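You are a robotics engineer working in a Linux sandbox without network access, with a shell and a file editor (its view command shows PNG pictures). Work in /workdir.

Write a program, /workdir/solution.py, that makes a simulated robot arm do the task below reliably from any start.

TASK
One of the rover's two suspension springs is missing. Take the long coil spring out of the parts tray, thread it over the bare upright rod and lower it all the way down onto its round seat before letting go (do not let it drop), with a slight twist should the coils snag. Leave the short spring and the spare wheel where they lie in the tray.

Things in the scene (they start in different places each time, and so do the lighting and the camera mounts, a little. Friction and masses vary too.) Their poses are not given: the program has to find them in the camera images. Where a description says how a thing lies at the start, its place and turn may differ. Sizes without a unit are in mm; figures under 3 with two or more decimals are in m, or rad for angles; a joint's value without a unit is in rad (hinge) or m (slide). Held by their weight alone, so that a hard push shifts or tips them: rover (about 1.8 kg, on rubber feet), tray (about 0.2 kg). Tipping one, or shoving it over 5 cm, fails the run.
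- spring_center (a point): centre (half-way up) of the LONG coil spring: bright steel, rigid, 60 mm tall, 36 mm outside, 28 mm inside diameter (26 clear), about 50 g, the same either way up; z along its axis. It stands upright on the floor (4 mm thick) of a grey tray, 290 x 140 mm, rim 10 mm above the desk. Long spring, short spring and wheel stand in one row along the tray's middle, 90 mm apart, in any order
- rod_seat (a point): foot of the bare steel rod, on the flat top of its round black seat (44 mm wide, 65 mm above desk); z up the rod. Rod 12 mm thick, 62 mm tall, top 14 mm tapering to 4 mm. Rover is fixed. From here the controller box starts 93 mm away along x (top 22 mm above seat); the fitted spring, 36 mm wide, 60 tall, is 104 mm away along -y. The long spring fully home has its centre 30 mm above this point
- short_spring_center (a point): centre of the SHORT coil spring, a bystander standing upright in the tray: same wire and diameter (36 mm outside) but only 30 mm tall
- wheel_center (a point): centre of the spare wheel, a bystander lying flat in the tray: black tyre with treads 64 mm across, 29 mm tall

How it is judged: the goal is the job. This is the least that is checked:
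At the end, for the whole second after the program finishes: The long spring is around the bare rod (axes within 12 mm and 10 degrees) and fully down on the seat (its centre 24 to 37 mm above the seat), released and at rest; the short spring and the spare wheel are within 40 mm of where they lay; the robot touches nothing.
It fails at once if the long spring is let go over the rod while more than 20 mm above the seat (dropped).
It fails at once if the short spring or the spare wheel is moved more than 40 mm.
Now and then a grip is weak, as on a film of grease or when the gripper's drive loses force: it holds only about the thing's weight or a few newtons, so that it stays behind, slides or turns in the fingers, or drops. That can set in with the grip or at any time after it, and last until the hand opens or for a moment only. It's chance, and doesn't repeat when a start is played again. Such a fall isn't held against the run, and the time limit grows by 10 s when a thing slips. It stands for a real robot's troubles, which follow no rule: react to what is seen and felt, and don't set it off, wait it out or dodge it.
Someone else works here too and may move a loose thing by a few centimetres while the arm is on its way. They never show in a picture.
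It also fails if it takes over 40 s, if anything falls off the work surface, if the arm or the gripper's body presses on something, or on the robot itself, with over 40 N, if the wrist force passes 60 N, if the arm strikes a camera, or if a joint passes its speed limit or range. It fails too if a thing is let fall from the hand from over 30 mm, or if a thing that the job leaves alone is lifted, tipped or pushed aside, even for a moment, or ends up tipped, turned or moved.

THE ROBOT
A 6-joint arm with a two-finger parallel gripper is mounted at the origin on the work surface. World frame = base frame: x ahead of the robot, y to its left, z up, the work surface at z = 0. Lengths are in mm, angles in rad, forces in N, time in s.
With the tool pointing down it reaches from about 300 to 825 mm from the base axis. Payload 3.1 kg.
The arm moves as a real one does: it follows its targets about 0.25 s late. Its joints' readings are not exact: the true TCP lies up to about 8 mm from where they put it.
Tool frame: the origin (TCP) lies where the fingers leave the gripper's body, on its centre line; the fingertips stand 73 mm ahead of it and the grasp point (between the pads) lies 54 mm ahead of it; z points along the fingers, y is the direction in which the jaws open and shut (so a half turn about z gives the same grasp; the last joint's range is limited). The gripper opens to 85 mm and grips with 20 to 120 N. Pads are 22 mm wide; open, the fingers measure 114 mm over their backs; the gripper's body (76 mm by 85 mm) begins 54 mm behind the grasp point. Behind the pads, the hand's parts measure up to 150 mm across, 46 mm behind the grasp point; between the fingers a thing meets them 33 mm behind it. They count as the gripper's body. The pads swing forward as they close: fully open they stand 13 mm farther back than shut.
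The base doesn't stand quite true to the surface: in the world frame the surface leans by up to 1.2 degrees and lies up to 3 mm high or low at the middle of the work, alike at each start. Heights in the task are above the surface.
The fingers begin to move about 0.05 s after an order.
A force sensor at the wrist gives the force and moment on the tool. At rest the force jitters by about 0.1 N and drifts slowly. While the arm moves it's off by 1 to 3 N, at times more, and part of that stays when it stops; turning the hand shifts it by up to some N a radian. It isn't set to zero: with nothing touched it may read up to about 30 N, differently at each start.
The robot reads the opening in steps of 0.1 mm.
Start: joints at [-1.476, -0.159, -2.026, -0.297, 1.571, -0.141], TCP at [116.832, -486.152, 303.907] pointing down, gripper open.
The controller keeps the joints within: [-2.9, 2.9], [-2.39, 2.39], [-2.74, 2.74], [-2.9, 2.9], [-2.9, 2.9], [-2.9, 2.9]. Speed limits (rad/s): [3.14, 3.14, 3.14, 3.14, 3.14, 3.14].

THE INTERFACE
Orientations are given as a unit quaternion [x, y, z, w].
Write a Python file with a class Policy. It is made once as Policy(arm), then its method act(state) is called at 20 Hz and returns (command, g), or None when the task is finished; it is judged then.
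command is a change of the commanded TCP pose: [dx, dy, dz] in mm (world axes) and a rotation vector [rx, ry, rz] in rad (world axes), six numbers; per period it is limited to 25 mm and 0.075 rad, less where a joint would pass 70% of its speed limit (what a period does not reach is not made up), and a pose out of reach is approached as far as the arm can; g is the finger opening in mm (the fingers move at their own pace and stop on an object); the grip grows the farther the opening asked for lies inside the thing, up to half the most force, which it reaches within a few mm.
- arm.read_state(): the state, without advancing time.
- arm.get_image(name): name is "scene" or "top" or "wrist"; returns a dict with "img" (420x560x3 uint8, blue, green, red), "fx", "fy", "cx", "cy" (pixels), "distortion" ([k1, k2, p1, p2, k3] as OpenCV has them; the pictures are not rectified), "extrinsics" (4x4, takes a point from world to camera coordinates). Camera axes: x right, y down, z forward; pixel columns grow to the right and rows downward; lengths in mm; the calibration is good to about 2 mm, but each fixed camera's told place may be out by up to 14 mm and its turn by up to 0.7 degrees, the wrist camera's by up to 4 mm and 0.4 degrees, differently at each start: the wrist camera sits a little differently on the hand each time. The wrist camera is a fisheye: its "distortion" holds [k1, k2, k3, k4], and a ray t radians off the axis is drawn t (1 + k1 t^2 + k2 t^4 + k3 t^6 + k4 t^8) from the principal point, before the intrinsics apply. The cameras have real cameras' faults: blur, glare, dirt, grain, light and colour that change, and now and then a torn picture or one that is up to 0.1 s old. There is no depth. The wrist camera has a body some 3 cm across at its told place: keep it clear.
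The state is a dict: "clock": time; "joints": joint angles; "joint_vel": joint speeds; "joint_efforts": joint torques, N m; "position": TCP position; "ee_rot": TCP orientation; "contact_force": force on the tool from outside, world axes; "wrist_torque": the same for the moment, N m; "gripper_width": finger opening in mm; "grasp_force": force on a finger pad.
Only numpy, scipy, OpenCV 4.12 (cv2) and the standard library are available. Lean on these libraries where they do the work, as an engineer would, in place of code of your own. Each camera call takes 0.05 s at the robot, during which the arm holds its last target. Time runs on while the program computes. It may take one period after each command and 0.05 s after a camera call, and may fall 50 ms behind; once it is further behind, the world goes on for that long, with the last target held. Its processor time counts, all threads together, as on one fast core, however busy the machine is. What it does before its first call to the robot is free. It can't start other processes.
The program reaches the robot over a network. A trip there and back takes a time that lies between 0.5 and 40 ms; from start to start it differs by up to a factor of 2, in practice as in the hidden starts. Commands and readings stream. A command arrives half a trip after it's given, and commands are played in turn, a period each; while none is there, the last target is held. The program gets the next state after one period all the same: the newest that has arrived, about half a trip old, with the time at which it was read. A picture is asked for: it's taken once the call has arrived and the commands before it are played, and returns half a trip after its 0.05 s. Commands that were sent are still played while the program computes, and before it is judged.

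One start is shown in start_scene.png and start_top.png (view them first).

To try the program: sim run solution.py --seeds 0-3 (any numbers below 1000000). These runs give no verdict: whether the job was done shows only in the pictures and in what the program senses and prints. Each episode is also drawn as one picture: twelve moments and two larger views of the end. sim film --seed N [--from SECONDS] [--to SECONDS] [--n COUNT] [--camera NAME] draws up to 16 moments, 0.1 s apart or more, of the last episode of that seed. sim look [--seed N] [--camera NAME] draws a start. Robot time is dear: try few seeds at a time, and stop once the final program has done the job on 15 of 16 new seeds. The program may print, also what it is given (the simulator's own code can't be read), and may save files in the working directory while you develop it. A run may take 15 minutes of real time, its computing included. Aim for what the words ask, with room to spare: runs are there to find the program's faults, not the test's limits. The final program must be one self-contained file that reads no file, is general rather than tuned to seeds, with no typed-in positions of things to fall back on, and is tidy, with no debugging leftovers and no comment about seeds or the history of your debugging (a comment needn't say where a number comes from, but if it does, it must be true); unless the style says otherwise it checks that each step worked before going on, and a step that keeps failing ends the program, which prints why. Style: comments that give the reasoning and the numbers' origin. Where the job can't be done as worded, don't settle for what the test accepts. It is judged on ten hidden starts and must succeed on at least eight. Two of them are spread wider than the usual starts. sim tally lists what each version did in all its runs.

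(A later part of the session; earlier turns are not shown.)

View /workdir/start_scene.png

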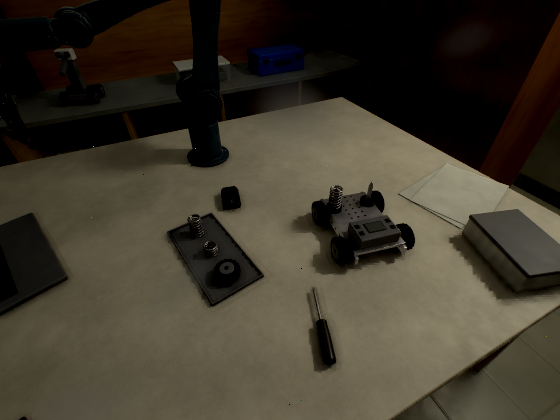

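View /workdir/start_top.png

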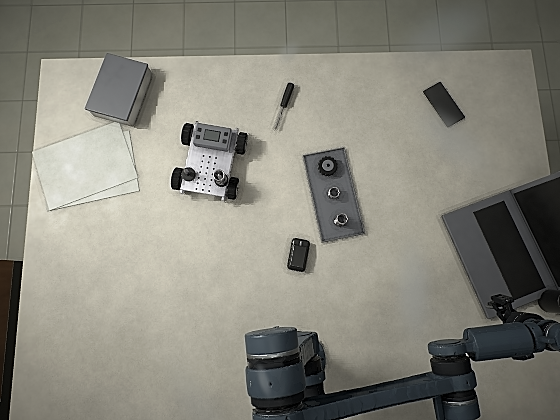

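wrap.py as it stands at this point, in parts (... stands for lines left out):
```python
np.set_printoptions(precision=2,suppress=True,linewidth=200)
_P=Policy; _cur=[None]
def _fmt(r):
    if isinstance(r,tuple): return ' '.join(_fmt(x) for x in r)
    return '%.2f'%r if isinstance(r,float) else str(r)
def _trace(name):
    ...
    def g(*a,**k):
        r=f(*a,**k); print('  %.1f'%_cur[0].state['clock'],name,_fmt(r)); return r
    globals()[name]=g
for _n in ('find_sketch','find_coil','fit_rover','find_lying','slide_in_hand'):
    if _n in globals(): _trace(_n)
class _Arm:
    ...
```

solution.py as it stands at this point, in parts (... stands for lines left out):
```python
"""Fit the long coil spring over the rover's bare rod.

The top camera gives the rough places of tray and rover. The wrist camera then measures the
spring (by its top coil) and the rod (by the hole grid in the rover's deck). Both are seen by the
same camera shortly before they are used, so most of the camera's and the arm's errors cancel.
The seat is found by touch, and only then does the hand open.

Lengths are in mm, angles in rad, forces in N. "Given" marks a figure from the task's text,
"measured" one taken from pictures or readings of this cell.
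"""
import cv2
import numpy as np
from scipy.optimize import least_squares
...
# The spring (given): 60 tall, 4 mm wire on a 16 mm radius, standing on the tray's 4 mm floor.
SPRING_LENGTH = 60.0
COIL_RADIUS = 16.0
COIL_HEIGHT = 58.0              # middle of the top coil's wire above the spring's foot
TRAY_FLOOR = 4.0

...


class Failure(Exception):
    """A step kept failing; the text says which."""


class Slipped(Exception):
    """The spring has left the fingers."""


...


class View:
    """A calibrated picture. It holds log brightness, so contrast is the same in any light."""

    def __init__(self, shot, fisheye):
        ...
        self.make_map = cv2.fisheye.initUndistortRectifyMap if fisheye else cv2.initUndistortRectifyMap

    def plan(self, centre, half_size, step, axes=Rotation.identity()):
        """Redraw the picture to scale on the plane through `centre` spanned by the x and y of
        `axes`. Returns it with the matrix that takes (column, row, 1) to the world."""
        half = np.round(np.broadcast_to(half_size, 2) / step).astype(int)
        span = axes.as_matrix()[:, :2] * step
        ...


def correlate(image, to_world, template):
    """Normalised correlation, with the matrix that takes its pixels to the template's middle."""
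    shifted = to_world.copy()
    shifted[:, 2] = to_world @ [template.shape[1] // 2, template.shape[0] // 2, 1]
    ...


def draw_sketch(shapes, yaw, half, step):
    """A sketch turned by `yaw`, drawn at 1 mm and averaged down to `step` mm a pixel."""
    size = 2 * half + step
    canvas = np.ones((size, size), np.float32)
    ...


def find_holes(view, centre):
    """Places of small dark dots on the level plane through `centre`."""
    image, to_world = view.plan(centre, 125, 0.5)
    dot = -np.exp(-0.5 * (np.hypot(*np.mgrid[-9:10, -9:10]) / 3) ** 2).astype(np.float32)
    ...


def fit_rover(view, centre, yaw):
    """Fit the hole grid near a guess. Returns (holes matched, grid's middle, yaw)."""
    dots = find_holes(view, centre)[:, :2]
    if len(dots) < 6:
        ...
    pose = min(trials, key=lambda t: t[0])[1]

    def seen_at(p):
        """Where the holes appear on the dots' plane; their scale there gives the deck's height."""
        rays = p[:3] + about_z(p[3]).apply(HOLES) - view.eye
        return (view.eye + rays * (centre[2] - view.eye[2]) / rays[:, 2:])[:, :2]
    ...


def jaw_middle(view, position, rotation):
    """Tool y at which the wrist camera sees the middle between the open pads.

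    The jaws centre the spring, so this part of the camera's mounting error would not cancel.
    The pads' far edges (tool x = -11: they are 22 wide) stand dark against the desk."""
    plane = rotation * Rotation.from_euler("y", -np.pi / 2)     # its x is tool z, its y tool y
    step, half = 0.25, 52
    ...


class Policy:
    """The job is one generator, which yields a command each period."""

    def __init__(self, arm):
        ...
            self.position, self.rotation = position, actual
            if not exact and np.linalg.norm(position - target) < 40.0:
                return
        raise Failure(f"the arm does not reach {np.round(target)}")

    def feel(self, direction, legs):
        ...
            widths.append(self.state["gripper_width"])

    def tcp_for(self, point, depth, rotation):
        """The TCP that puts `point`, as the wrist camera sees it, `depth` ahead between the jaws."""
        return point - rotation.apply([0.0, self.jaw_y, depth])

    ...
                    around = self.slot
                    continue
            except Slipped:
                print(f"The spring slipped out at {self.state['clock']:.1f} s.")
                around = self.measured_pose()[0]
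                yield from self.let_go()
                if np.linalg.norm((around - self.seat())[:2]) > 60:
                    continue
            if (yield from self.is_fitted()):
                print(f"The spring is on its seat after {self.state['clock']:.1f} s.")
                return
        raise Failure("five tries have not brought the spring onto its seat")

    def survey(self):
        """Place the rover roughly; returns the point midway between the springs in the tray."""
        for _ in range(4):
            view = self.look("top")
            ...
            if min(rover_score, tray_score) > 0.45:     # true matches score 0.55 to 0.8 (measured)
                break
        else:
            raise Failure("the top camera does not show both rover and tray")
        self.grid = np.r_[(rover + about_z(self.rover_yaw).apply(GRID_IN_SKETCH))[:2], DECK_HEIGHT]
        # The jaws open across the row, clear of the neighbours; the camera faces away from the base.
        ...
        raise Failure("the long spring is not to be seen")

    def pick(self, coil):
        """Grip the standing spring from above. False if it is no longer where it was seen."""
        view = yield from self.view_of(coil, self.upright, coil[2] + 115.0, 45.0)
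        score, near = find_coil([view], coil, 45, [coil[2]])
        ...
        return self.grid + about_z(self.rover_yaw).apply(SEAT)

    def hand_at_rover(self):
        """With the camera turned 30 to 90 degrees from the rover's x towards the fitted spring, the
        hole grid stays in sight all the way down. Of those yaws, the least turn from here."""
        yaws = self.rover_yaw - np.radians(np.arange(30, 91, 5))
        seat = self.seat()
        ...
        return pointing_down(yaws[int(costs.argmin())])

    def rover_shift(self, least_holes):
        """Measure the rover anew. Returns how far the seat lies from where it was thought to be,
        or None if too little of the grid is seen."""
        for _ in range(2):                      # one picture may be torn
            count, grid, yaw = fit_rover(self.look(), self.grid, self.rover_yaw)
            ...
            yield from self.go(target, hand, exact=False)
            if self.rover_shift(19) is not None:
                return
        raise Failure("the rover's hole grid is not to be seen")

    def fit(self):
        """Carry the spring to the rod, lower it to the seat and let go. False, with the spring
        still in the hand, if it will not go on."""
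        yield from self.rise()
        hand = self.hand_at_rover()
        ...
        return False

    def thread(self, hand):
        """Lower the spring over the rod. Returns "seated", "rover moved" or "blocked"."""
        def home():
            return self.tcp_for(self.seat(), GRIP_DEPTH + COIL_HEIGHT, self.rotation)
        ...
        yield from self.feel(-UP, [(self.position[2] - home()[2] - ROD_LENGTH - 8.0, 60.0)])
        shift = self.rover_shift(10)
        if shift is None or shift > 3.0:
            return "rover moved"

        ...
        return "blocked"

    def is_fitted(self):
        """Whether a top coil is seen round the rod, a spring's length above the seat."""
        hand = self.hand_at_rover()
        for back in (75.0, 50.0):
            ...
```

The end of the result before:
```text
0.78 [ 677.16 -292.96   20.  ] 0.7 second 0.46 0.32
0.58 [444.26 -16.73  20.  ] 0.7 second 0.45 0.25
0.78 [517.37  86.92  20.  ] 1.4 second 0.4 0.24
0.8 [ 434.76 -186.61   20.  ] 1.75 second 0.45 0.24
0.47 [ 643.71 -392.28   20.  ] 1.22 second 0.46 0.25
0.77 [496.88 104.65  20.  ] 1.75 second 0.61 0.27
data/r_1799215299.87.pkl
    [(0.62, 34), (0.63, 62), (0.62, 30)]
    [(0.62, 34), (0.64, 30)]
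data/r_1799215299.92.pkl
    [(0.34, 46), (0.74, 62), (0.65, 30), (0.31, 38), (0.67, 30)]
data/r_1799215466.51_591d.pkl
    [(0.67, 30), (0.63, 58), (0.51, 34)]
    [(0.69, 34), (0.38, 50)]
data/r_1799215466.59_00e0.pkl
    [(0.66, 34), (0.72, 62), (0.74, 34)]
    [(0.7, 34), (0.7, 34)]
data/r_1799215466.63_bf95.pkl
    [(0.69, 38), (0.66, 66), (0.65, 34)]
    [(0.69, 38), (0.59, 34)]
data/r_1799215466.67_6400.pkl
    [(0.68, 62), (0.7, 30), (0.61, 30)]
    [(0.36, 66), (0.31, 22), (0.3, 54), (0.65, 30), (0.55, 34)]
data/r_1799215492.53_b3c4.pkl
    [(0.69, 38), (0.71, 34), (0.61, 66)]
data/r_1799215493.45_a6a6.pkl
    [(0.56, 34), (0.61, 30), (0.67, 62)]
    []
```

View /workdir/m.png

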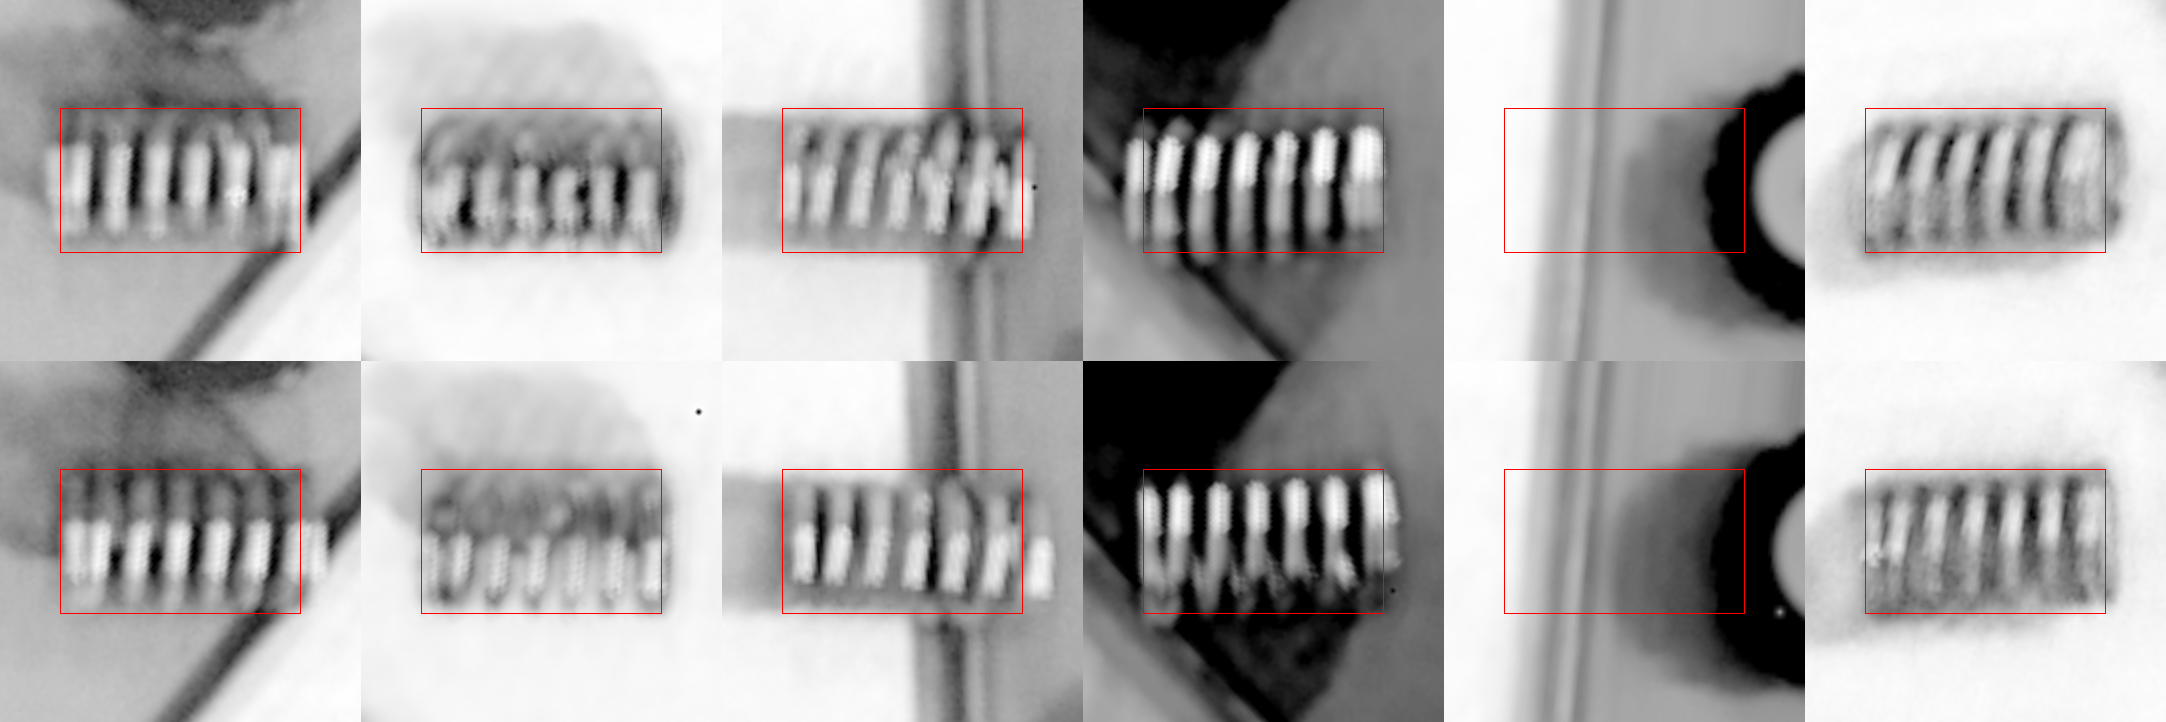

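```bash
cd /workdir; cat > solution.py <<'E'
"""Fit the long coil spring over the rover's bare rod.

The top camera gives the rough places of tray and rover. The wrist camera then measures the
spring (by its top coil) and the rod (by the hole grid in the rover's deck). The same camera sees
both just before they are used, so most of its errors and the arm's cancel. The seat is found by
touch, and only then does the hand open. A spring that slips out is looked for and, if it has
fallen over, stood up in the tray again.

Lengths are in mm, angles in rad, forces in N. "Given" marks a figure from the task's text,
"measured" one taken from pictures or readings of this cell; the rest are choices.
"""
import cv2
import numpy as np
from scipy.optimize import least_squares
from scipy.spatial import cKDTree
from scipy.spatial.transform import Rotation

PERIOD = 0.05
UP = np.array([0.0, 0.0, 1.0])

# The spring: 60 tall, 36 wide, of 4 mm wire (given).
SPRING_LENGTH = 60.0
SPRING_RADIUS = 18.0
COIL_RADIUS = 16.0
COIL_HEIGHT = 58.0          # middle of the top coil's wire above the spring's foot
COIL_PITCH = 9.6            # as it appears from above on a lying spring (measured)
LONG_ABOVE = 48.0           # midway between the top coils of the long and the short one in the tray

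# The rover, about the middle of its deck's 7 x 3 hole grid, x towards the controller box.
# Measured, except the rod's length and its y (half the given 104 between the two rods).
HOLES = np.array([(18.0 * i, 20.0 * j, 0.0) for i in range(-3, 4) for j in (-1, 0, 1)])
DECK_HEIGHT = 55.0
SEAT = np.array([-14.5, 52.0, 10.0])
ROD_LENGTH = 62.0
# Its rods, wheels, box and deck as upright cylinders: (x, y, radius, top above the desk).
ROVER_PARTS = np.array([(-14, y, 22, 127) for y in (-52, 52)]
                       + [(x, y, 36, 68) for x in (-33, 117) for y in (-89, 89)]
                       + [(115, y, 45, 87) for y in (-25, 25)] + [(x, 0, 78, 55) for x in (-5, 85)], float)

# Plan sketches for the top camera: (x, y, length, width, shade) is a box and (x, y, diameter,
# shade) a disc; the desk's shade is 1. Measured, except the given sizes of tray, wheel and seat.
ROVER_SKETCH = ([(x, y, 68, 28, 0.2) for x in (-75, 75) for y in (-89, 89)]
                + [(0, 0, 220, 140, 1.0), (73, 0, 72, 112, 0.65),
                   (-56, 52, 44, 0.35), (-56, -52, 44, 0.45)])
GRID_IN_SKETCH = np.array([-42.0, 0.0, 0.0])
TRAY_SKETCHES = [[(0, 0, 290, 140, 0.4), (0, 0, 280, 130, 0.55), (x, 0, 64, 0.25), (x, 0, 34, 0.55)]
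                 for x in (0, 90)]      # the wheel in the middle, or at an end

# The hand. Its pads reach from 35 to 73 ahead of the TCP and its palm lies at 21 (from the given
# sizes). With the top coil at 34 the whole pad bears on the spring and the rod clears the palm.
GRIP_DEPTH = 34.0
MAX_SLIDE = 40.0            # a spring that slides down farther than this is out of the fingers
OPEN = 85.0
AJAR = 54.0                 # 9 to spare on each side of the spring, for tight places
SHUT = 27.0                 # the gripped spring reads 33 (measured), so this grips it fully
HELD_WIDTHS = (30.0, 39.0)  # narrower: the fingers are empty; wider: they hold something else
# Outermost points of the fingers (ajar), knuckles, body, wrist and camera, in the tool frame.
HAND_OUTLINE = np.array([(i * x, j * y, z) for i in (-1, 1) for j in (-1, 1) for x, y, z in
                         [(11, 34, 70), (13, 42, 45), (18, 70, 8), (38, 20, 0), (38, 42, -60),
                          (45, 45, -130), (50, 50, -200)]] + [(96, -22, -71), (81, -22, -56)], float)

# A lying spring is gripped with the hand leaning one way and set down with it leaning the other.
# That turns it by 85 degrees; it rights itself from up to atan(18 / 30) = 31 degrees.
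PICK_LEAN, PLACE_LEAN = np.radians(35.0), np.radians(-50.0)
LYING_DEPTH = 60.0          # its axis then crosses the pads here when their corners clear the desk

CARRY_Z = 260.0             # the held spring's foot passes 40 above the rod's tip
SEARCH_Z = 310.0            # from here the wrist camera takes in the whole tray
TOUCH = 6.0                 # twice the 3 N by which the moving wrist sensor is off (given)
MIN_COIL_SCORE = 0.45       # top coils score 0.5 to 0.75 and clutter under 0.4 (measured)
MIN_LYING_SCORE = 0.5       # lying springs score 0.58 to 0.8 and clutter up to 0.47 (measured)


class Failure(Exception):
    """A step kept failing; the text says which."""


class Slipped(Exception):
    """The spring has left the fingers."""


# Geometry

def about_z(angle):
    return Rotation.from_euler("z", angle)


def hand_at(yaw, lean=0.0):
    """The hand pointing down with its camera towards `yaw`, its body leaning that way by `lean`."""
    return Rotation.from_euler("ZYX", [yaw, lean, np.pi])


def coordinates(position, hand):
    """A pose as radius, azimuth, height, yaw from the azimuth, lean and roll. A straight line in
    these arcs round the base and never winds the last joint through the gap in its range."""
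    azimuth = np.arctan2(position[1], position[0])
    angles = (about_z(-azimuth) * hand * hand_at(0.0).inv()).as_euler("ZYX")
    return np.r_[np.hypot(position[0], position[1]), azimuth, position[2], angles]


def pose_from(radius, azimuth, height, yaw, lean, roll):
    return (about_z(azimuth).apply([radius, 0.0, height]),
            Rotation.from_euler("ZYX", [azimuth + yaw, lean, roll + np.pi]))


def within_reach(position, hand):
    """Whether the wrist stays in the given 300 to 825 and the last joint within its 2.9. That
    joint follows the yaw from the azimuth to within about 0.2 (measured)."""
    wrist = position - hand.apply([0.0, 0.0, 200.0])
    return 310 < np.hypot(wrist[0], wrist[1]) < 790 and abs(coordinates(position, hand)[3]) < 2.55


def clearance(position, hand, obstacles):
    """Least gap between the hand's outline and upright cylinders (x, y, radius, top)."""
    points = (position + hand.apply(HAND_OUTLINE))[:, None]
    beside = np.linalg.norm(points[..., :2] - obstacles[:, :2], axis=2) - obstacles[:, 2]
    return np.maximum(beside, points[..., 2] - obstacles[:, 3]).min()


# Vision

def band_pass(image, fine, coarse):
    return cv2.GaussianBlur(image, (0, 0), fine) - cv2.GaussianBlur(image, (0, 0), coarse)


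class View:
    """A calibrated picture. It holds log brightness, so contrast is the same in any light."""

    def __init__(self, shot, fisheye):
        grey = cv2.cvtColor(shot["img"], cv2.COLOR_BGR2GRAY).astype(np.float32)
        self.image = np.log(grey + 15)      # the offset keeps grain in the blacks small
        self.matrix = np.array([[shot["fx"], 0, shot["cx"]], [0, shot["fy"], shot["cy"]], [0, 0, 1]])
        self.distortion = np.array(shot["distortion"], float)
        self.extrinsics = np.array(shot["extrinsics"], float)
        self.eye = np.linalg.inv(self.extrinsics)[:3, 3]
        self.make_map = cv2.fisheye.initUndistortRectifyMap if fisheye else cv2.initUndistortRectifyMap

    def plan(self, centre, half_size, step, axes=Rotation.identity()):
        """Redraw the picture to scale on the plane through `centre` spanned by the x and y of
        `axes`. Returns it with the matrix that takes (column, row, 1) to the world."""
        half = np.round(np.broadcast_to(half_size, 2) / step).astype(int)
        span = axes.as_matrix()[:, :2] * step
        to_world = np.c_[span, centre - span @ half]
        to_camera = self.extrinsics[:3] @ np.vstack([to_world, [0, 0, 1]])
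        maps = self.make_map(self.matrix, self.distortion, np.linalg.inv(to_camera), np.eye(3),
                             tuple(int(n) for n in 2 * half + 1), cv2.CV_32FC1)
        return cv2.remap(self.image, *maps, cv2.INTER_LINEAR, borderMode=cv2.BORDER_REPLICATE), to_world


def correlate(image, to_world, template):
    """Normalised correlation, with the matrix that takes its pixels to the template's middle."""
    shifted = to_world.copy()
    shifted[:, 2] = to_world @ [template.shape[1] // 2, template.shape[0] // 2, 1]
    return cv2.matchTemplate(image, template, cv2.TM_CCOEFF_NORMED), shifted


def peak(scores, to_world):
    _, score, _, pixel = cv2.minMaxLoc(scores)
    return score, to_world @ [*pixel, 1]


def local_peaks(scores, window, least):
    return np.nonzero((scores == cv2.dilate(scores, np.ones((window, window)))) & (scores > least))


def draw_sketch(shapes, yaw, half, step):
    """A sketch turned by `yaw`, drawn at 1 mm and averaged down to `step` mm a pixel."""
    size = 2 * half + step
    canvas = np.ones((size, size), np.float32)
    turn = about_z(yaw).as_matrix()[:2, :2]
    for x, y, *extent, shade in shapes:
        middle = turn @ [x, y] + (size - 1) / 2
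        if len(extent) == 2:
            corners = cv2.boxPoints((tuple(middle), tuple(extent), np.degrees(yaw)))
            cv2.fillConvexPoly(canvas, np.round(corners).astype(np.int32), shade)
        else:
            cv2.circle(canvas, tuple(int(round(c)) for c in middle), extent[0] // 2, shade, -1)
    return np.log(cv2.resize(canvas, (size // step,) * 2, interpolation=cv2.INTER_AREA) + 0.1)


def find_sketch(view, sketches, height):
    """Best (score, place, yaw, sketch's index) on the desk ahead of the robot."""
    step = 4                                # about one pixel of the top camera
    image, to_world = view.plan(np.array([550.0, 0.0, height]), (470, 720), step)
    image = band_pass(image, 0.8, 5)
    found = []
    for index, shapes in enumerate(sketches):
        for yaw in np.radians(np.arange(0, 360, 5)):
            template = band_pass(draw_sketch(shapes, yaw, 172, step), 0.8, 5)
            found.append((*peak(*correlate(image, to_world, template)), yaw, index))
    return max(found, key=lambda f: f[0])


def find_rings(views, centre, half_size, heights, least=MIN_COIL_SCORE):
    """Bright rings of a coil's size, as (score, middle), the best first.

    Two views agree on a ring only at its true height. That tells the long spring's top coil from
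    the short one's and from the wheel's hub, which looks much the same."""
    radius = np.hypot(*np.mgrid[-22:23, -22:23])
    ring = band_pass(np.exp(-0.5 * ((radius - COIL_RADIUS) / 1.8) ** 2).astype(np.float32), 0.5, 3)

    def scores_at(z):
        plans = [view.plan(np.r_[centre[:2], z], half_size + 22, 1.0) for view in views]
        maps = [correlate(band_pass(image, 0.7, 3), to_world, ring) for image, to_world in plans]
        return np.mean([scores for scores, _ in maps], axis=0), maps[0][1]

    layers, to_worlds = zip(*map(scores_at, heights))
    best, level = np.max(layers, axis=0), np.argmax(layers, axis=0)
    rings = [(float(best[row, column]), to_worlds[level[row, column]] @ [column, row, 1])
             for row, column in zip(*local_peaks(best, 45, least))]
    return sorted(rings, key=lambda r: -r[0])


def find_lying(views, centre, half_size, heights, yaws, grain=0.02):
    """Best (score, middle, yaw of the axis) of a lying spring: stripes a coil's pitch apart.

    The score is their share of the local contrast, to which `grain` is added. Each third of the
    length has to show them, which a mere edge does not."""
    step, third, width = 1.6, 11, 17        # 53 x 27 mm, a little inside the spring's outline

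    def stripes(image):
        image = band_pass(image, 0.5, 2)
        rows, columns = np.indices(image.shape, np.float32)
        slant = COIL_PITCH / (2 * np.pi * COIL_RADIUS)      # of the helix
        phase = np.float32(2 * np.pi * step / COIL_PITCH) * (columns + np.float32(slant) * rows)
        wave = (cv2.blur(image * np.cos(phase), (third, width))
                + 1j * cv2.blur(image * np.sin(phase), (third, width)))
        parts = np.array([np.roll(wave, shift, axis=1) for shift in (-third, 0, third)])
        strength = np.minimum(np.abs(parts.mean(axis=0)), 1.5 * np.abs(parts).min(axis=0))
        return strength * np.sqrt(2 / (cv2.blur(image ** 2, (3 * third, width)) + grain ** 2))

    found = []
    for z in heights:
        for yaw in yaws:
            plans = [view.plan(np.r_[centre[:2], z], half_size, step, about_z(yaw)) for view in views]
            found.append((*peak(np.mean([stripes(image) for image, _ in plans], axis=0), plans[0][1]), yaw))
    return max(found, key=lambda f: f[0])


def find_holes(view, centre):
    """Places of small dark dots on the level plane through `centre`."""
    image, to_world = view.plan(centre, 125, 0.5)
    dot = -np.exp(-0.5 * (np.hypot(*np.mgrid[-9:10, -9:10]) / 3) ** 2).astype(np.float32)
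    scores, to_world = correlate(image, to_world, dot)
    scores[band_pass(image, 1.5, 6)[9:-9, 9:-9] > -0.05] = 0    # too faint: grain of the right shape
    rows, columns = local_peaks(scores, 9, 0.7)
    return np.c_[columns, rows, np.ones(len(rows))] @ to_world.T


def fit_rover(view, centre, yaw):
    """Fit the hole grid near a guess. Returns (holes matched, grid's middle, yaw)."""
    dots = find_holes(view, centre)[:, :2]
    if len(dots) < 6:
        return 0, centre, yaw
    tree = cKDTree(dots)

    # Try each dot as each hole of the middle row. With an end of the grid hidden, poses a pitch
    # apart match equally well; the slight pull towards the guess then decides.
    trials = []
    for angle in yaw + np.radians(np.arange(-24, 25, 2)):
        holes = about_z(angle).apply(HOLES)[:, :2]
        middles = (dots[:, None] - holes[1::3]).reshape(-1, 2)
        misses = np.minimum(tree.query(middles[:, None] + holes)[0] / 4, 1)
        costs = (misses ** 2).sum(axis=1) + 0.01 * np.linalg.norm(middles - centre[:2], axis=1)
        trials.append((costs.min(), np.r_[middles[costs.argmin()], centre[2], angle]))
    pose = min(trials, key=lambda t: t[0])[1]

    def seen_at(p):
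        """Where the holes appear on the dots' plane; their scale there gives the deck's height."""
        rays = p[:3] + about_z(p[3]).apply(HOLES) - view.eye
        return (view.eye + rays * (centre[2] - view.eye[2]) / rays[:, 2:])[:, :2]

    for tolerance in (4.0, 1.5):
        misses, nearest = tree.query(seen_at(pose))
        matched = misses < tolerance
        if matched.sum() < 6:
            return 0, centre, yaw
        pose = least_squares(lambda p: (seen_at(p)[matched] - dots[nearest[matched]]).ravel(),
                             pose, loss="soft_l1", f_scale=0.5).x
    return int(matched.sum()), pose[:3], pose[3]


def jaw_middle(view, position, hand):
    """Tool y at which the wrist camera sees the middle between the open pads.

    The jaws centre the spring, so this part of the camera's mounting error would not cancel.
    The pads' far edges (at tool x = -11, as they are 22 wide) stand dark against the desk."""
    plane = hand * Rotation.from_euler("y", -np.pi / 2)     # its x is tool z, its y tool y
    step, half = 0.25, 52
    image, _ = view.plan(position + hand.apply([-11, 0, 47]), (7, half), step, plane)
    slope = np.gradient(cv2.GaussianBlur(image, (0, 0), 2).mean(axis=1))
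    y = np.arange(len(slope)) * step - half
    return np.mean([y[np.argmax(-side * slope * (np.abs(y - side * OPEN / 2) < 7))] for side in (-1, 1)])


class Policy:
    """The job is one generator, which yields a command each period."""

    def __init__(self, arm):
        self.arm = arm
        self.state = None
        self.position = self.hand = None    # the commanded pose
        self.opening = OPEN
        self.holding = False
        self.jaw_y = 0.0
        self.tray_hand = None               # upright, with the jaws across the tray's row
        self.slot = None                    # where the spring's foot stood in the tray
        self.bystanders = []                # tops of the short spring and the wheel
        self.grid = self.rover_yaw = None
        self.steps = self.job()

    def act(self, state):
        self.state = state
        try:
            return next(self.steps, None)
        except Failure as reason:
            print(f"Stopped at {self.state['clock']:.1f} s: {reason}.")
            return None

    def job(self):
        self.position, self.hand = self.measured_pose()
        around, coil = self.survey(), None
        self.jaw_y = float(np.median([jaw_middle(self.look(), *self.measured_pose()) for _ in range(3)]))
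        for _ in range(6):
            try:
                if coil is None:
                    coil = yield from self.find_spring(around)
                around, picked = coil, (yield from self.pick(coil))
                coil = None
                if not picked:
                    continue
                if not (yield from self.fit()):
                    # It may sit askew in the fingers; set down and gripped anew it is straight.
                    coil = yield from self.put_back(self.tray_hand, (GRIP_DEPTH + COIL_HEIGHT) * UP)
                    continue
            except Slipped:
                print(f"The spring slipped out at {self.state['clock']:.1f} s.")
                around, coil = self.measured_pose()[0], None
                self.position = self.position + (yield from self.halt())
                yield from self.let_go(AJAR)
                if np.linalg.norm((around - self.seat())[:2]) > 2 * SPRING_RADIUS:
                    continue                # nearer than that, it may have fallen onto the rod
            around = self.seat()
            if (yield from self.is_fitted()):
                print(f"The spring is on its seat after {self.state['clock']:.1f} s.")
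                return
        raise Failure("six tries have not brought the spring onto its seat")

    # Sensing and motion

    def look(self, camera="wrist"):
        view = View(self.arm.get_image(camera), fisheye=camera == "wrist")
        self.state = self.arm.read_state()
        return view

    def measured_pose(self):
        return np.array(self.state["position"], float), Rotation.from_quat(self.state["ee_rot"])

    def step(self, position=None, hand=None):
        """One period's command, to a new pose or to stay."""
        move = np.zeros(3) if position is None else position - self.position
        turn = Rotation.identity() if hand is None else hand * self.hand.inv()
        self.position, self.hand = self.position + move, turn * self.hand
        yield np.r_[move, turn.as_rotvec()], self.opening
        if self.holding and self.state["gripper_width"] < HELD_WIDTHS[0]:
            self.holding = False
            raise Slipped

    def travel(self, target, hand, speed=450.0):
        """Command an eased move, within the limits of 25 mm and 0.075 rad a period."""
        start, end = coordinates(self.position, self.hand), coordinates(target, hand)
        change = end - start
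        length = np.linalg.norm(change[:3] * [1, max(start[0], end[0]), 1])
        turn = np.linalg.norm([change[1] + change[3], change[4], change[5]])
        ramp = 5                            # periods to reach full speed
        count = int(np.ceil(max(length / (speed * PERIOD), turn / 0.07))) + ramp - 1
        shares = np.minimum(np.minimum(np.arange(1, count + 1), np.arange(count, 0, -1)), ramp)
        for done in np.cumsum(shares) / shares.sum():
            yield from self.step(*pose_from(*(start + change * done)))

    def go(self, target, hand, exact=True):
        """Travel and come to rest. Commands are increments, so whatever the controller added or
        left out is taken over from the readings, and made up if the place has to be `exact`."""
        for _ in range(3):
            yield from self.travel(target, hand)
            for count in range(30):         # the arm follows 0.25 s late (given)
                yield from self.step()
                if count >= 5 and np.abs(self.state["joint_vel"]).max() < 0.01:
                    break
            position, actual = self.measured_pose()
            miss = np.linalg.norm(position - target)
            if miss < 2.5 and (actual * hand.inv()).magnitude() < 0.02:
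                return
            self.position, self.hand = position, actual
            if not exact and miss < 40.0:
                return
        raise Failure(f"the arm does not reach {np.round(target)}")

    def feel_down(self, legs):
        """Descend through (distance, speed) legs until something is felt. Returns that force, or
        None if the way was free. On contact the command, which runs ahead, is called back."""
        unloaded = np.array(self.state["contact_force"], float)
        drops = []
        for distance, speed in legs:
            count = int(np.ceil(max(distance, 0) / (speed * PERIOD)))
            drops += [distance / max(count, 1)] * count
        for drop in drops + [0.0] * 8:      # the arm goes on for a while after the last one
            yield from self.step(self.position - drop * UP)
            force = self.state["contact_force"] - unloaded
            if force[2] > TOUCH or np.linalg.norm(force) > 1.5 * TOUCH:
                lead = self.state["position"][2] - self.position[2]
                yield from self.step(self.position + np.clip(lead, 0, 24) * UP)
                return force
        return None

    def set_fingers(self, opening):
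        self.holding, self.opening = False, opening
        widths = []
        while len(widths) < 5 or (np.ptp(widths[-3:]) > 0.3 and len(widths) < 40):
            yield from self.step()
            widths.append(self.state["gripper_width"])

    def grip(self):
        yield from self.set_fingers(SHUT)
        self.holding = HELD_WIDTHS[0] < self.state["gripper_width"] < HELD_WIDTHS[1]

    def rise(self, height=CARRY_Z):
        yield from self.travel(np.r_[self.position[:2], max(height, self.position[2])], self.hand, 350.0)

    def let_go(self, opening):
        """Open, withdraw straight up, and open fully once clear."""
        yield from self.set_fingers(opening)
        yield from self.rise()
        self.opening = OPEN

    def tcp_for(self, point, depth, hand):
        """The TCP that puts `point`, as the wrist camera sees it, `depth` ahead between the jaws."""
        return point - hand.apply([0.0, self.jaw_y, depth])

    def go_to_view(self, point, hand, height, back, side=0.0):
        """Stand over `point` with the TCP at `height`, drawn `back` so that the fingers and their
        shadow are out of the way (the camera sits 81 ahead and 22 aside of the TCP)."""
        pose = coordinates(np.r_[point[:2], height] + hand.apply([-back, side, 0.0]), hand)
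        pose[0] = np.clip(pose[0], 305.0, 800.0)
        yield from self.go(*pose_from(*pose), exact=False)

    # Finding and picking the spring

    def survey(self):
        """Place the rover roughly; returns the point midway between the springs in the tray."""
        for _ in range(4):
            view = self.look("top")
            rover_score, rover, self.rover_yaw, _ = find_sketch(view, [ROVER_SKETCH], 50.0)
            tray_score, tray, row, wheel_at_end = find_sketch(view, TRAY_SKETCHES, 12.0)
            if min(rover_score, tray_score) > 0.45:     # true matches score 0.55 to 0.8 (measured)
                break
        else:
            raise Failure("the top camera does not show both rover and tray")
        self.grid = np.r_[(rover + about_z(self.rover_yaw).apply(GRID_IN_SKETCH))[:2], DECK_HEIGHT]
        outwards = about_z(row).apply([1.0, 0.0, 0.0]) @ tray > 0
        self.tray_hand = hand_at(row if outwards else row + np.pi)
        return tray - about_z(row).apply([45.0 * wheel_at_end, 0.0, 0.0])

    def find_spring(self, around):
        """The top coil of the standing long spring, which is first stood up if it has fallen.

        Each place gets two views 90 apart. The first place is looked at twice, as the spring may
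        have been moving; then come those before and behind, where the picture is narrow."""
        for ahead in (0.0, 0.0, -170.0, 170.0):
            place = around + self.tray_hand.apply([ahead, 0.0, 0.0])
            sides = (-25.0, 65.0) if self.hand.inv().apply(self.position - place)[1] < 20 else (65.0, -25.0)
            views = []
            for side in sides:
                yield from self.go_to_view(place, self.tray_hand, SEARCH_Z, 20.0, side)
                views.append(self.look())
            rings = [middle for _, middle in find_rings(views, place, 160, np.arange(26.0, 80.0, 4.0))]
            self.bystanders += [middle for middle in rings if middle[2] < LONG_ABOVE]
            for middle in rings:
                if LONG_ABOVE < middle[2] < 76.0:       # higher still: the rover's fitted spring
                    return middle
            if self.slot is None:
                continue                                # it has not been touched, so it stands
            heights = SPRING_RADIUS + np.array([2.0, DECK_HEIGHT])  # on desk or tray, or on the deck
            score, middle, yaw = find_lying(views, place, 230, heights, np.radians(np.arange(0, 180, 10)))
            if score > MIN_LYING_SCORE:
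                coil = yield from self.stand_up(middle, yaw)
                if coil is not None:
                    return coil
        raise Failure("the long spring is not to be seen, or cannot be gripped where it lies")

    def pick(self, coil):
        """Grip the standing spring from above. False if it is no longer where it was seen."""
        hand = self.tray_hand
        yield from self.go_to_view(coil, hand, coil[2] + 115.0, 45.0)
        rings = find_rings([self.look()], coil, 18, [coil[2]])
        if not rings:
            return False
        coil = rings[0][1]
        if self.slot is None:
            self.slot = coil - COIL_HEIGHT * UP

        # A last look with the fingertips just above it. The hand's shadow may hide the coil
        # here, so only a coil that is clearly seen elsewhere counts as a move.
        yield from self.go(self.tcp_for(coil, GRIP_DEPTH, hand) + 55.0 * UP, hand)
        rings = find_rings([self.look()], coil, 45, [coil[2]], least=0.4)
        if not rings or np.linalg.norm(rings[0][1] - coil) < 6.0:
            if (yield from self.feel_down([(55.0, 70.0)])) is None:
                yield from self.grip()
        if not self.holding:
            yield from self.let_go(OPEN)
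        return self.holding

    def obstacles(self):
        """The rover's parts and the bystanders (each as wide as the wheel), as upright cylinders."""
        parts = ROVER_PARTS.copy()
        parts[:, :2] = self.grid[:2] + parts[:, :2] @ about_z(self.rover_yaw).as_matrix()[:2, :2].T
        return np.vstack([parts] + [[x, y, 32.0, 34.0] for x, y, _ in self.bystanders])

    def merit(self, position, hand):
        """Ranks a pose: in reach first, then by clearance up to an ample 25, then by least turn."""
        turn = abs(coordinates(position, hand)[3] - coordinates(self.position, self.hand)[3])
        room = min(clearance(position, hand, self.obstacles()), 25.0)
        return 1000.0 * within_reach(position, hand) + room - 2.0 * turn

    def stand_up(self, middle, yaw):
        """Pick the lying spring up and stand it in the tray. Returns its top coil, or None."""
        yield from self.go_to_view(middle, self.tray_hand, 225.0, 60.0)
        views, yaws = [self.look()], yaw + np.radians(np.arange(-15, 16, 3))
        if find_lying(views, middle, 70, [middle[2]], yaws)[0] < MIN_LYING_SCORE:
            return None
        # The stripes' plain strength, not their share of the contrast, centres on the spring.
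        _, middle, yaw = find_lying(views, middle, 70, [middle[2]], yaws, grain=1.0)

        # The hand may lean over either end, which becomes the top, and grip nearer to it or not.
        grips = []
        for end in (yaw, yaw + np.pi):
            hand, axis = hand_at(end, PICK_LEAN), about_z(end).apply([1.0, 0.0, 0.0])
            for offset in (4.0, 16.0):
                tcp = self.tcp_for(middle + offset * axis, LYING_DEPTH, hand)
                foot = LYING_DEPTH * UP - hand.inv().apply(axis) * (SPRING_LENGTH / 2 + offset)
                grips.append((self.merit(tcp, hand), tcp, hand, foot))
        grips.sort(key=lambda g: -g[0])

        self.opening = AJAR
        for _, tcp, hand, foot in grips[:3]:
            # Come down until the fingertips touch the ground, at most 10 early (the tray's rim).
            yield from self.travel(np.r_[tcp[:2], self.position[2]], hand)
            yield from self.go(tcp + 45.0 * UP, hand)
            force = yield from self.feel_down([(38.0, 60.0), (25.0, 25.0)])
            if force is None or self.state["position"][2] - tcp[2] < 10.0:
                # The touch bends the arm by about 3, and the pads advance 3 more as they close.
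                yield from self.travel(self.position + 7.0 * UP, hand)
                yield from self.grip()
                break
            yield from self.rise(225.0)
        if not self.holding:
            yield from self.let_go(AJAR)
            return None

        yield from self.rise(225.0)
        hands = [hand_at(angle, PLACE_LEAN) for angle in np.radians(np.arange(0, 360, 15))]
        hand = max(hands, key=lambda h: self.merit(self.slot - h.apply(foot), h))
        return (yield from self.put_back(hand, foot))

    def put_back(self, hand, foot):
        """Stand the spring, its `foot` given in the tool frame, where it stood in the tray.
        Returns its top coil."""
        tcp = self.slot - hand.apply(foot + [0.0, self.jaw_y, 0.0])
        yield from self.travel(np.r_[tcp[:2], self.position[2]], hand)
        yield from self.go(tcp + MAX_SLIDE * UP, hand)
        yield from self.feel_down([(MAX_SLIDE - 8.0, 50.0), (24.0, 25.0)])
        yield from self.travel(self.position + 2.0 * UP, hand)      # takes the load off it
        yield from self.set_fingers(AJAR)
        yield from self.rise(190.0)
        self.opening = OPEN
        return self.slot + COIL_HEIGHT * UP

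    # Fitting the spring

    def seat(self):
        return self.grid + about_z(self.rover_yaw).apply(SEAT)

    def rover_hand(self):
        """With the camera turned 30 to 90 degrees from the rover's x towards the fitted spring, the
        hole grid stays in sight all the way down the rod."""
        hands = [hand_at(self.rover_yaw - turn) for turn in np.radians(np.arange(30, 91, 5))]
        return max(hands, key=lambda hand: self.merit(np.r_[self.seat()[:2], CARRY_Z], hand))

    def rover_shift(self, least_holes):
        """Measure the rover anew. Returns how far the seat lies from where it was thought to be,
        which is infinite if too little of the grid is seen."""
        for _ in range(2):                  # one picture may be torn
            count, grid, yaw = fit_rover(self.look(), self.grid, self.rover_yaw)
            if count >= least_holes:
                before = self.seat()
                self.grid, self.rover_yaw = grid, yaw
                return np.linalg.norm((self.seat() - before)[:2])
        return np.inf

    def locate_rover(self, hand):
        """Measure the rover from above. With 19 of the 21 holes seen, every row of three is there,
        so the fit cannot be a pitch out. Glare or dirt that hides more moves with the view."""
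        for back, side in ((55.0, 0.0), (90.0, 40.0), (35.0, -40.0)):
            yield from self.go_to_view(self.grid, hand, CARRY_Z, back, side)
            if np.isfinite(self.rover_shift(19)):
                return
        raise Failure("the rover's hole grid is not to be seen")

    def fit(self):
        """Carry the spring to the rod, lower it to the seat and let go. False, with the spring
        still in the hand, if it will not go on."""
        yield from self.rise()
        hand = self.rover_hand()
        outcomes = []
        while len(outcomes) < 4 and outcomes.count("blocked") < 2:
            yield from self.locate_rover(hand)
            outcomes.append((yield from self.thread(hand)))
            if outcomes[-1] == "seated":
                yield from self.let_go(AJAR)
                return True
            print(f"Not seated at {self.state['clock']:.1f} s: {outcomes[-1]}.")
            yield from self.rise()
        return False

    def thread(self, hand):
        """Lower the spring over the rod. Returns "seated", "rover moved" or "blocked"."""
        def home():
            return self.tcp_for(self.seat(), GRIP_DEPTH + COIL_HEIGHT, self.hand)

        def gap():
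            return self.state["position"][2] - home()[2]

        # Stop just over the tip for a last look. The spring has 7 to spare round the rod.
        yield from self.go(np.r_[home()[:2], CARRY_Z], hand)
        force = yield from self.feel_down([(gap() - ROD_LENGTH - 8.0, 60.0)])
        if self.rover_shift(10) > 3.0:
            return "rover moved"
        if force is not None:
            return "blocked"

        stops = []
        for twist in (0.3, -0.6, 0.3, 0.0):
            # Slowly for the last 8, and up to 7 past home, whose height is good to about 3 (measured).
            force = yield from self.feel_down([(self.position[2] - home()[2] - 8.0, 45.0), (15.0, 14.0)])
            if self.rover_shift(10) > 5.0:
                return "rover moved"
            if gap() < 6.0:                 # also if nothing was felt: a weak grip gives way there
                return "seated"
            if force is None or gap() > MAX_SLIDE:
                return "blocked"            # on the rod's tip
            # A snag pushes sideways and yields to a twist. A stop that pushes straight up, and is
            # the same after the twist, is the seat: the spring has slid down in the fingers.
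            if np.hypot(force[0], force[1]) < 0.6 * force[2] and stops and abs(gap() - stops[-1]) < 2.0:
                return "seated"
            stops.append(gap())
            give = np.r_[np.clip(0.3 * force[:2], -2.0, 2.0), 6.0]
            yield from self.go(self.position + give, about_z(twist) * self.hand, exact=False)
        return "blocked"

    def is_fitted(self):
        """Whether a top coil is seen round the rod, a spring's length above the seat."""
        hand = self.rover_hand()
        for back in (60.0, 85.0):
            yield from self.go_to_view(self.seat(), hand, CARRY_Z, back)
            self.rover_shift(19)
            top = self.seat() + COIL_HEIGHT * UP
            if find_rings([self.look()], top, 8, [top[2]], least=0.4):
                return True
        return False
E
python3 - <<'E'
s=open('/workdir/solution.py').read()
s=s.replace("                self.position = self.position + (yield from self.halt())\n","")
open('/workdir/solution.py','w').write(s)
w=open('/workdir/wrap.py').read()
w=w.replace("'find_coil'","'find_rings'")
w=w.replace("if isinstance(r,tuple): return","if isinstance(r,(tuple,list)): return")
a=w.index("    def feel(");b=w.index("    def act")
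w=w[:a]+'''    def feel_down(s,legs):
        p=s.position.copy(); r=yield from super().feel_down(legs)
        print('  %.1f'%s.state['clock'],'feel',r,'went %.1f of %.1f'%((p-s.state['position'])[2],sum(max(l[0],0) for l in legs)),'q',s.state['joints']); return r
    def thread(s,hand):
        r=yield from super().thread(hand)
        print('  thread',r,s.hand.inv().apply(s.state['position']-s.tcp_for(s.seat(),GRIP_DEPTH+COIL_HEIGHT,s.hand))*[1,1,-1]); return r
    def grip(s):
        yield from super().grip(); print('  %.1f grip'%s.state['clock'],s.state['gripper_width'])
'''+w[b:]
open('/workdir/wrap.py','w').write(w)
E
(cat solution.py wrap.py; echo "DELAYS=[.55,.8,1.1,1.4,1.6]"; cat inj_drop.py) > dev.py; sim run dev.py --seeds 9-12
```

```text
seed 9: ran (43.62 s, 0.82 s of it while the program computed)
  peaks (forces smoothed over 0.04 s; joint_speed as a share of its limit): {'wrist_N': 10.62, 'joint_speed': 0.54}; upsets: ['rover was moved 22 mm at 34.0 s']
  printed:
      0.1 find_sketch 0.68 [470. 376.  50.] 0.79 0
      0.1 find_sketch 0.55 [ 642. -324.   12.] 6.11 1
      3.8 find_rings 0.68 [ 719.68 -335.19   38.  ] 0.67 [ 630.68 -318.19   66.  ] 0.66 [ 542.68 -302.19   34.  ]
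      5.3 find_rings 0.63 [ 629.68 -319.19   66.  ]
      6.3 find_rings 0.50 [ 629.68 -320.19   66.  ]
      7.5 feel None went 53.6 of 55.0 q [-0.57  0.71 -1.55 -0.7   1.57 -0.39]
      8.1 grip 33.21
    inject at 8.8917 0.8000000000000007
    The spring slipped out at 9.3 s.
      12.1 find_rings 0.69 [ 719.51 -335.07   38.  ] 0.59 [ 541.51 -303.07   34.  ]
      12.1 find_lying 0.80 [ 633.91 -263.47   20.  ] 1.57
      13.8 find_lying 0.79 [ 633.49 -271.45   20.  ] 1.52
      13.8 find_lying 0.28 [ 633.74 -266.66   20.  ] 1.52
      17.6 feel [-1.86  1.19  6.72] went 42.2 of 63.0 q [-0.3   0.83 -1.73 -1.16  0.97 -1.88]
      18.2 grip 32.964
      23.3 feel [-1.89 -0.27  6.22] went 45.5 of 56.0 q [-0.77  1.01 -1.77 -1.77  2.3  -0.82]
      26.2 find_rings 0.60 [ 636.68 -317.19   66.  ]
      27.3 find_rings 0.48 [ 635.68 -317.19   66.  ]
      28.5 feel None went 53.6 of 55.0 q [-0.56  0.73 -1.53 -0.69  1.57 -0.39]
      29.0 grip 33.57900000000001
      32.5 fit_rover 21 [421.23 343.89  52.1 ] 0.84
      34.5 feel None went 34.5 of 35.8 q [ 0.64  0.03 -2.09 -0.55  1.57  0.38]
      34.5 fit_rover 21 [402.32 332.5   51.56] 0.84
      thread rover moved [22.64 -5.3  71.48]
    Not seated at 34.5 s: rover moved.
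      36.0 fit_rover 21 [402.34 332.94  51.89] 0.84
      37.9 feel None went 34.7 of 35.9 q [ 0.65 -0.04 -2.16 -0.55  1.57  0.39]
      38.0 fit_rover 21 [402.36 332.63  51.9 ] 0.84
      40.2 feel [-1.72 -0.82  6.24] went 69.0 of 77.2 q [ 0.65  0.13 -2.24 -0.8   1.57  0.39]
      40.3 fit_rover 20 [402.42 332.69  52.3 ] 0.84
      thread seated [ 2.02 -1.4   0.74]
      42.2 fit_rover 20 [402.46 332.59  51.96] 0.84
      42.3 find_rings 0.61 [356.06 358.51 119.96]
    The spring is on its seat after 42.3 s.
    rec 1799215825.52_29e4 jaw_y 1.375
seed 10: ran (42.91 s, 0.95 s of it while the program computed)
  peaks (forces smoothed over 0.04 s; joint_speed as a share of its limit): {'wrist_N': 56.43, 'joint_speed': 0.48}
  printed:
      0.1 find_sketch 0.77 [ 498. -280.   50.] 5.24 0
      0.1 find_sketch 0.62 [474. 136.  12.] 2.88 1
      4.2 find_rings 0.68 [555.47 124.35  30.  ] 0.62 [466.47 144.35  58.  ] 0.52 [383.47 163.35  34.  ]
      5.8 find_rings 0.59 [467.47 142.35  58.  ]
      6.8 find_rings 0.53 [467.47 143.35  58.  ]
      8.0 feel None went 53.9 of 55.0 q [ 0.15  0.28 -2.33 -1.03  1.57  0.41]
      8.6 grip 32.964
    inject at 9.9917 1.4000000000000004
    The spring slipped out at 10.4 s.
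      14.1 find_rings 
      14.1 find_lying 0.61 [369.7  -97.66  20.  ] 2.44
      16.2 find_lying 0.66 [ 380.63 -104.52   20.  ] 2.71
      16.2 find_lying 0.18 [ 373.38 -101.14   20.  ] 2.71
      19.8 feel [-7.54  2.9  19.58] went 55.1 of 63.0 q [-0.45  0.26 -2.09 -0.17  1.56 -0.02]
      20.4 grip 33.087
      26.4 feel None went 55.7 of 56.0 q [-0.21  0.66 -2.46 -1.62  2.44 -1.48]
      29.9 find_rings 0.62 [466.47 144.35  58.  ]
      31.0 find_rings 0.56 [465.47 145.35  58.  ]
      32.2 feel None went 53.9 of 55.0 q [ 0.15  0.28 -2.33 -1.03  1.57  0.41]
      32.7 grip 33.57900000000001
      35.3 fit_rover 21 [ 486.36 -236.98   51.94] 5.24
      37.2 feel None went 34.9 of 36.0 q [-0.49  0.12 -2.   -0.54  1.57  1.08]
      37.3 fit_rover 21 [ 486.06 -237.09   51.66] 5.24
      39.6 feel [-1.3   0.16  8.48] went 68.8 of 77.4 q [-0.49  0.26 -2.07 -0.77  1.57  1.08]
      39.7 fit_rover 20 [ 485.99 -237.55   52.09] 5.24
      thread seated [-0.48 -1.65  1.1 ]
      41.5 fit_rover 21 [ 486.1  -237.15   51.69] 5.24
      41.6 find_rings 0.62 [ 523.72 -198.44  119.69]
    The spring is on its seat after 41.6 s.
    rec 1799215825.55_bb53 jaw_y -3.0
seed 11: stopped at 25.57 s: the arm or the gripper's body pressed on something with over 40 N (arm forearm on mouse_c0) (25.57 s, 1.06 s of it while the program computed)
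  peaks (forces smoothed over 0.04 s; joint_speed as a share of its limit): {'wrist_N': 30.43, 'joint_speed': 0.69}
  printed:
      0.1 find_sketch 0.71 [ 414. -144.   50.] 4.89 0
      0.1 find_sketch 0.60 [466. 180.  12.] 2.97 1
      4.4 find_rings 0.72 [476.32 185.19  30.  ] 0.68 [565.32 170.19  62.  ] 0.62 [389.32 200.19  30.  ]
      5.9 find_rings 0.66 [565.32 171.19  62.  ]
      7.0 find_rings 0.48 [565.32 171.19  62.  ]
      8.2 feel None went 53.9 of 55.0 q [ 0.18  0.48 -1.99 -0.89  1.57  0.35]
      8.7 grip 33.087
    inject at 10.316699999999999 1.5999999999999996
    The spring slipped out at 10.7 s.
      14.7 find_rings 
      14.7 find_lying 0.70 [503.18  37.57  20.  ] 1.05
      16.3 find_lying 0.72 [505.33  38.27  20.  ] 1.10
      16.3 find_lying 0.26 [502.38  36.18  20.  ] 1.05
      20.3 feel [-7.89  0.5  11.74] went 54.1 of 63.0 q [ 0.16  0.48 -1.91 -0.4   1.1  -0.79]
      20.9 grip 33.21
seed 12: ran (41.16 s, 1.02 s of it while the program computed)
  peaks (forces smoothed over 0.04 s; joint_speed as a share of its limit): {'wrist_N': 16.76, 'joint_speed': 0.68}
  printed:
      0.1 find_sketch 0.73 [626. 144.  50.] 5.32 0
      0.1 find_sketch 0.70 [ 422. -140.   12.] 5.76 1
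      3.5 find_rings 0.72 [ 423.03 -142.5    62.  ] 0.71 [346.03 -98.5   34.  ] 0.65 [ 502.03 -186.5    34.  ]
      5.1 find_rings 0.62 [ 422.03 -144.5    62.  ]
      6.2 find_rings 0.48 [ 422.03 -143.5    62.  ]
      7.4 feel None went 53.8 of 55.0 q [-0.49  0.17 -2.46 -1.06  1.57  0.04]
      7.9 grip 33.21
    inject at 8.4917 0.5499999999999998
    The spring slipped out at 8.9 s.
      11.8 find_rings 0.69 [ 501.72 -187.07   34.  ] 0.66 [345.72 -99.07  34.  ]
      11.8 find_lying 0.86 [ 404.48 -198.7    20.  ] 1.22
      13.7 find_lying 0.90 [ 403.85 -200.17   20.  ] 1.17
      13.7 find_lying 0.37 [ 403.85 -200.17   20.  ] 1.17
      17.5 feel [-3.13  0.43  7.57] went 45.8 of 63.0 q [-0.91  0.25 -2.31 -0.66  2.11  0.97]
      18.1 grip 33.087
      23.7 feel [-0.94  1.59  7.98] went 36.6 of 56.0 q [-0.21  1.07 -2.43 -2.62  0.96  0.61]
      26.6 find_rings 0.62 [ 423.03 -143.5    62.  ]
      28.0 find_rings 0.52 [ 422.03 -142.5    62.  ]
      29.2 feel None went 53.0 of 55.0 q [-0.49  0.17 -2.45 -1.05  1.57  0.04]
      29.7 grip 33.333
      32.6 fit_rover 21 [594.69 178.3   57.1 ] 5.33
      35.1 feel None went 30.3 of 31.4 q [ 0.23  0.41 -1.61 -0.45  1.57  1.71]
      35.1 fit_rover 21 [594.64 178.43  56.54] 5.33
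      37.5 feel [-1.19 -0.6   6.79] went 68.4 of 77.1 q [ 0.23  0.52 -1.68 -0.63  1.57  1.71]
      37.5 fit_rover 20 [594.68 178.19  56.86] 5.33
      thread seated [-2.82 -0.84  1.32]
      39.8 fit_rover 19 [594.35 178.13  55.58] 5.33
      39.9 find_rings 0.68 [630.55 222.91 123.58]
    The spring is on its seat after 39.9 s.
    rec 1799215825.53_8a1f jaw_y -0.125
seed 9 drawn, picture: /workdir/pics/film_43_9.png
seed 10 drawn, picture: /workdir/pics/film_43_10.png
seed 11 drawn, picture: /workdir/pics/film_43_11.png
seed 12 drawn, picture: /workdir/pics/film_43_12.png
4 run
```

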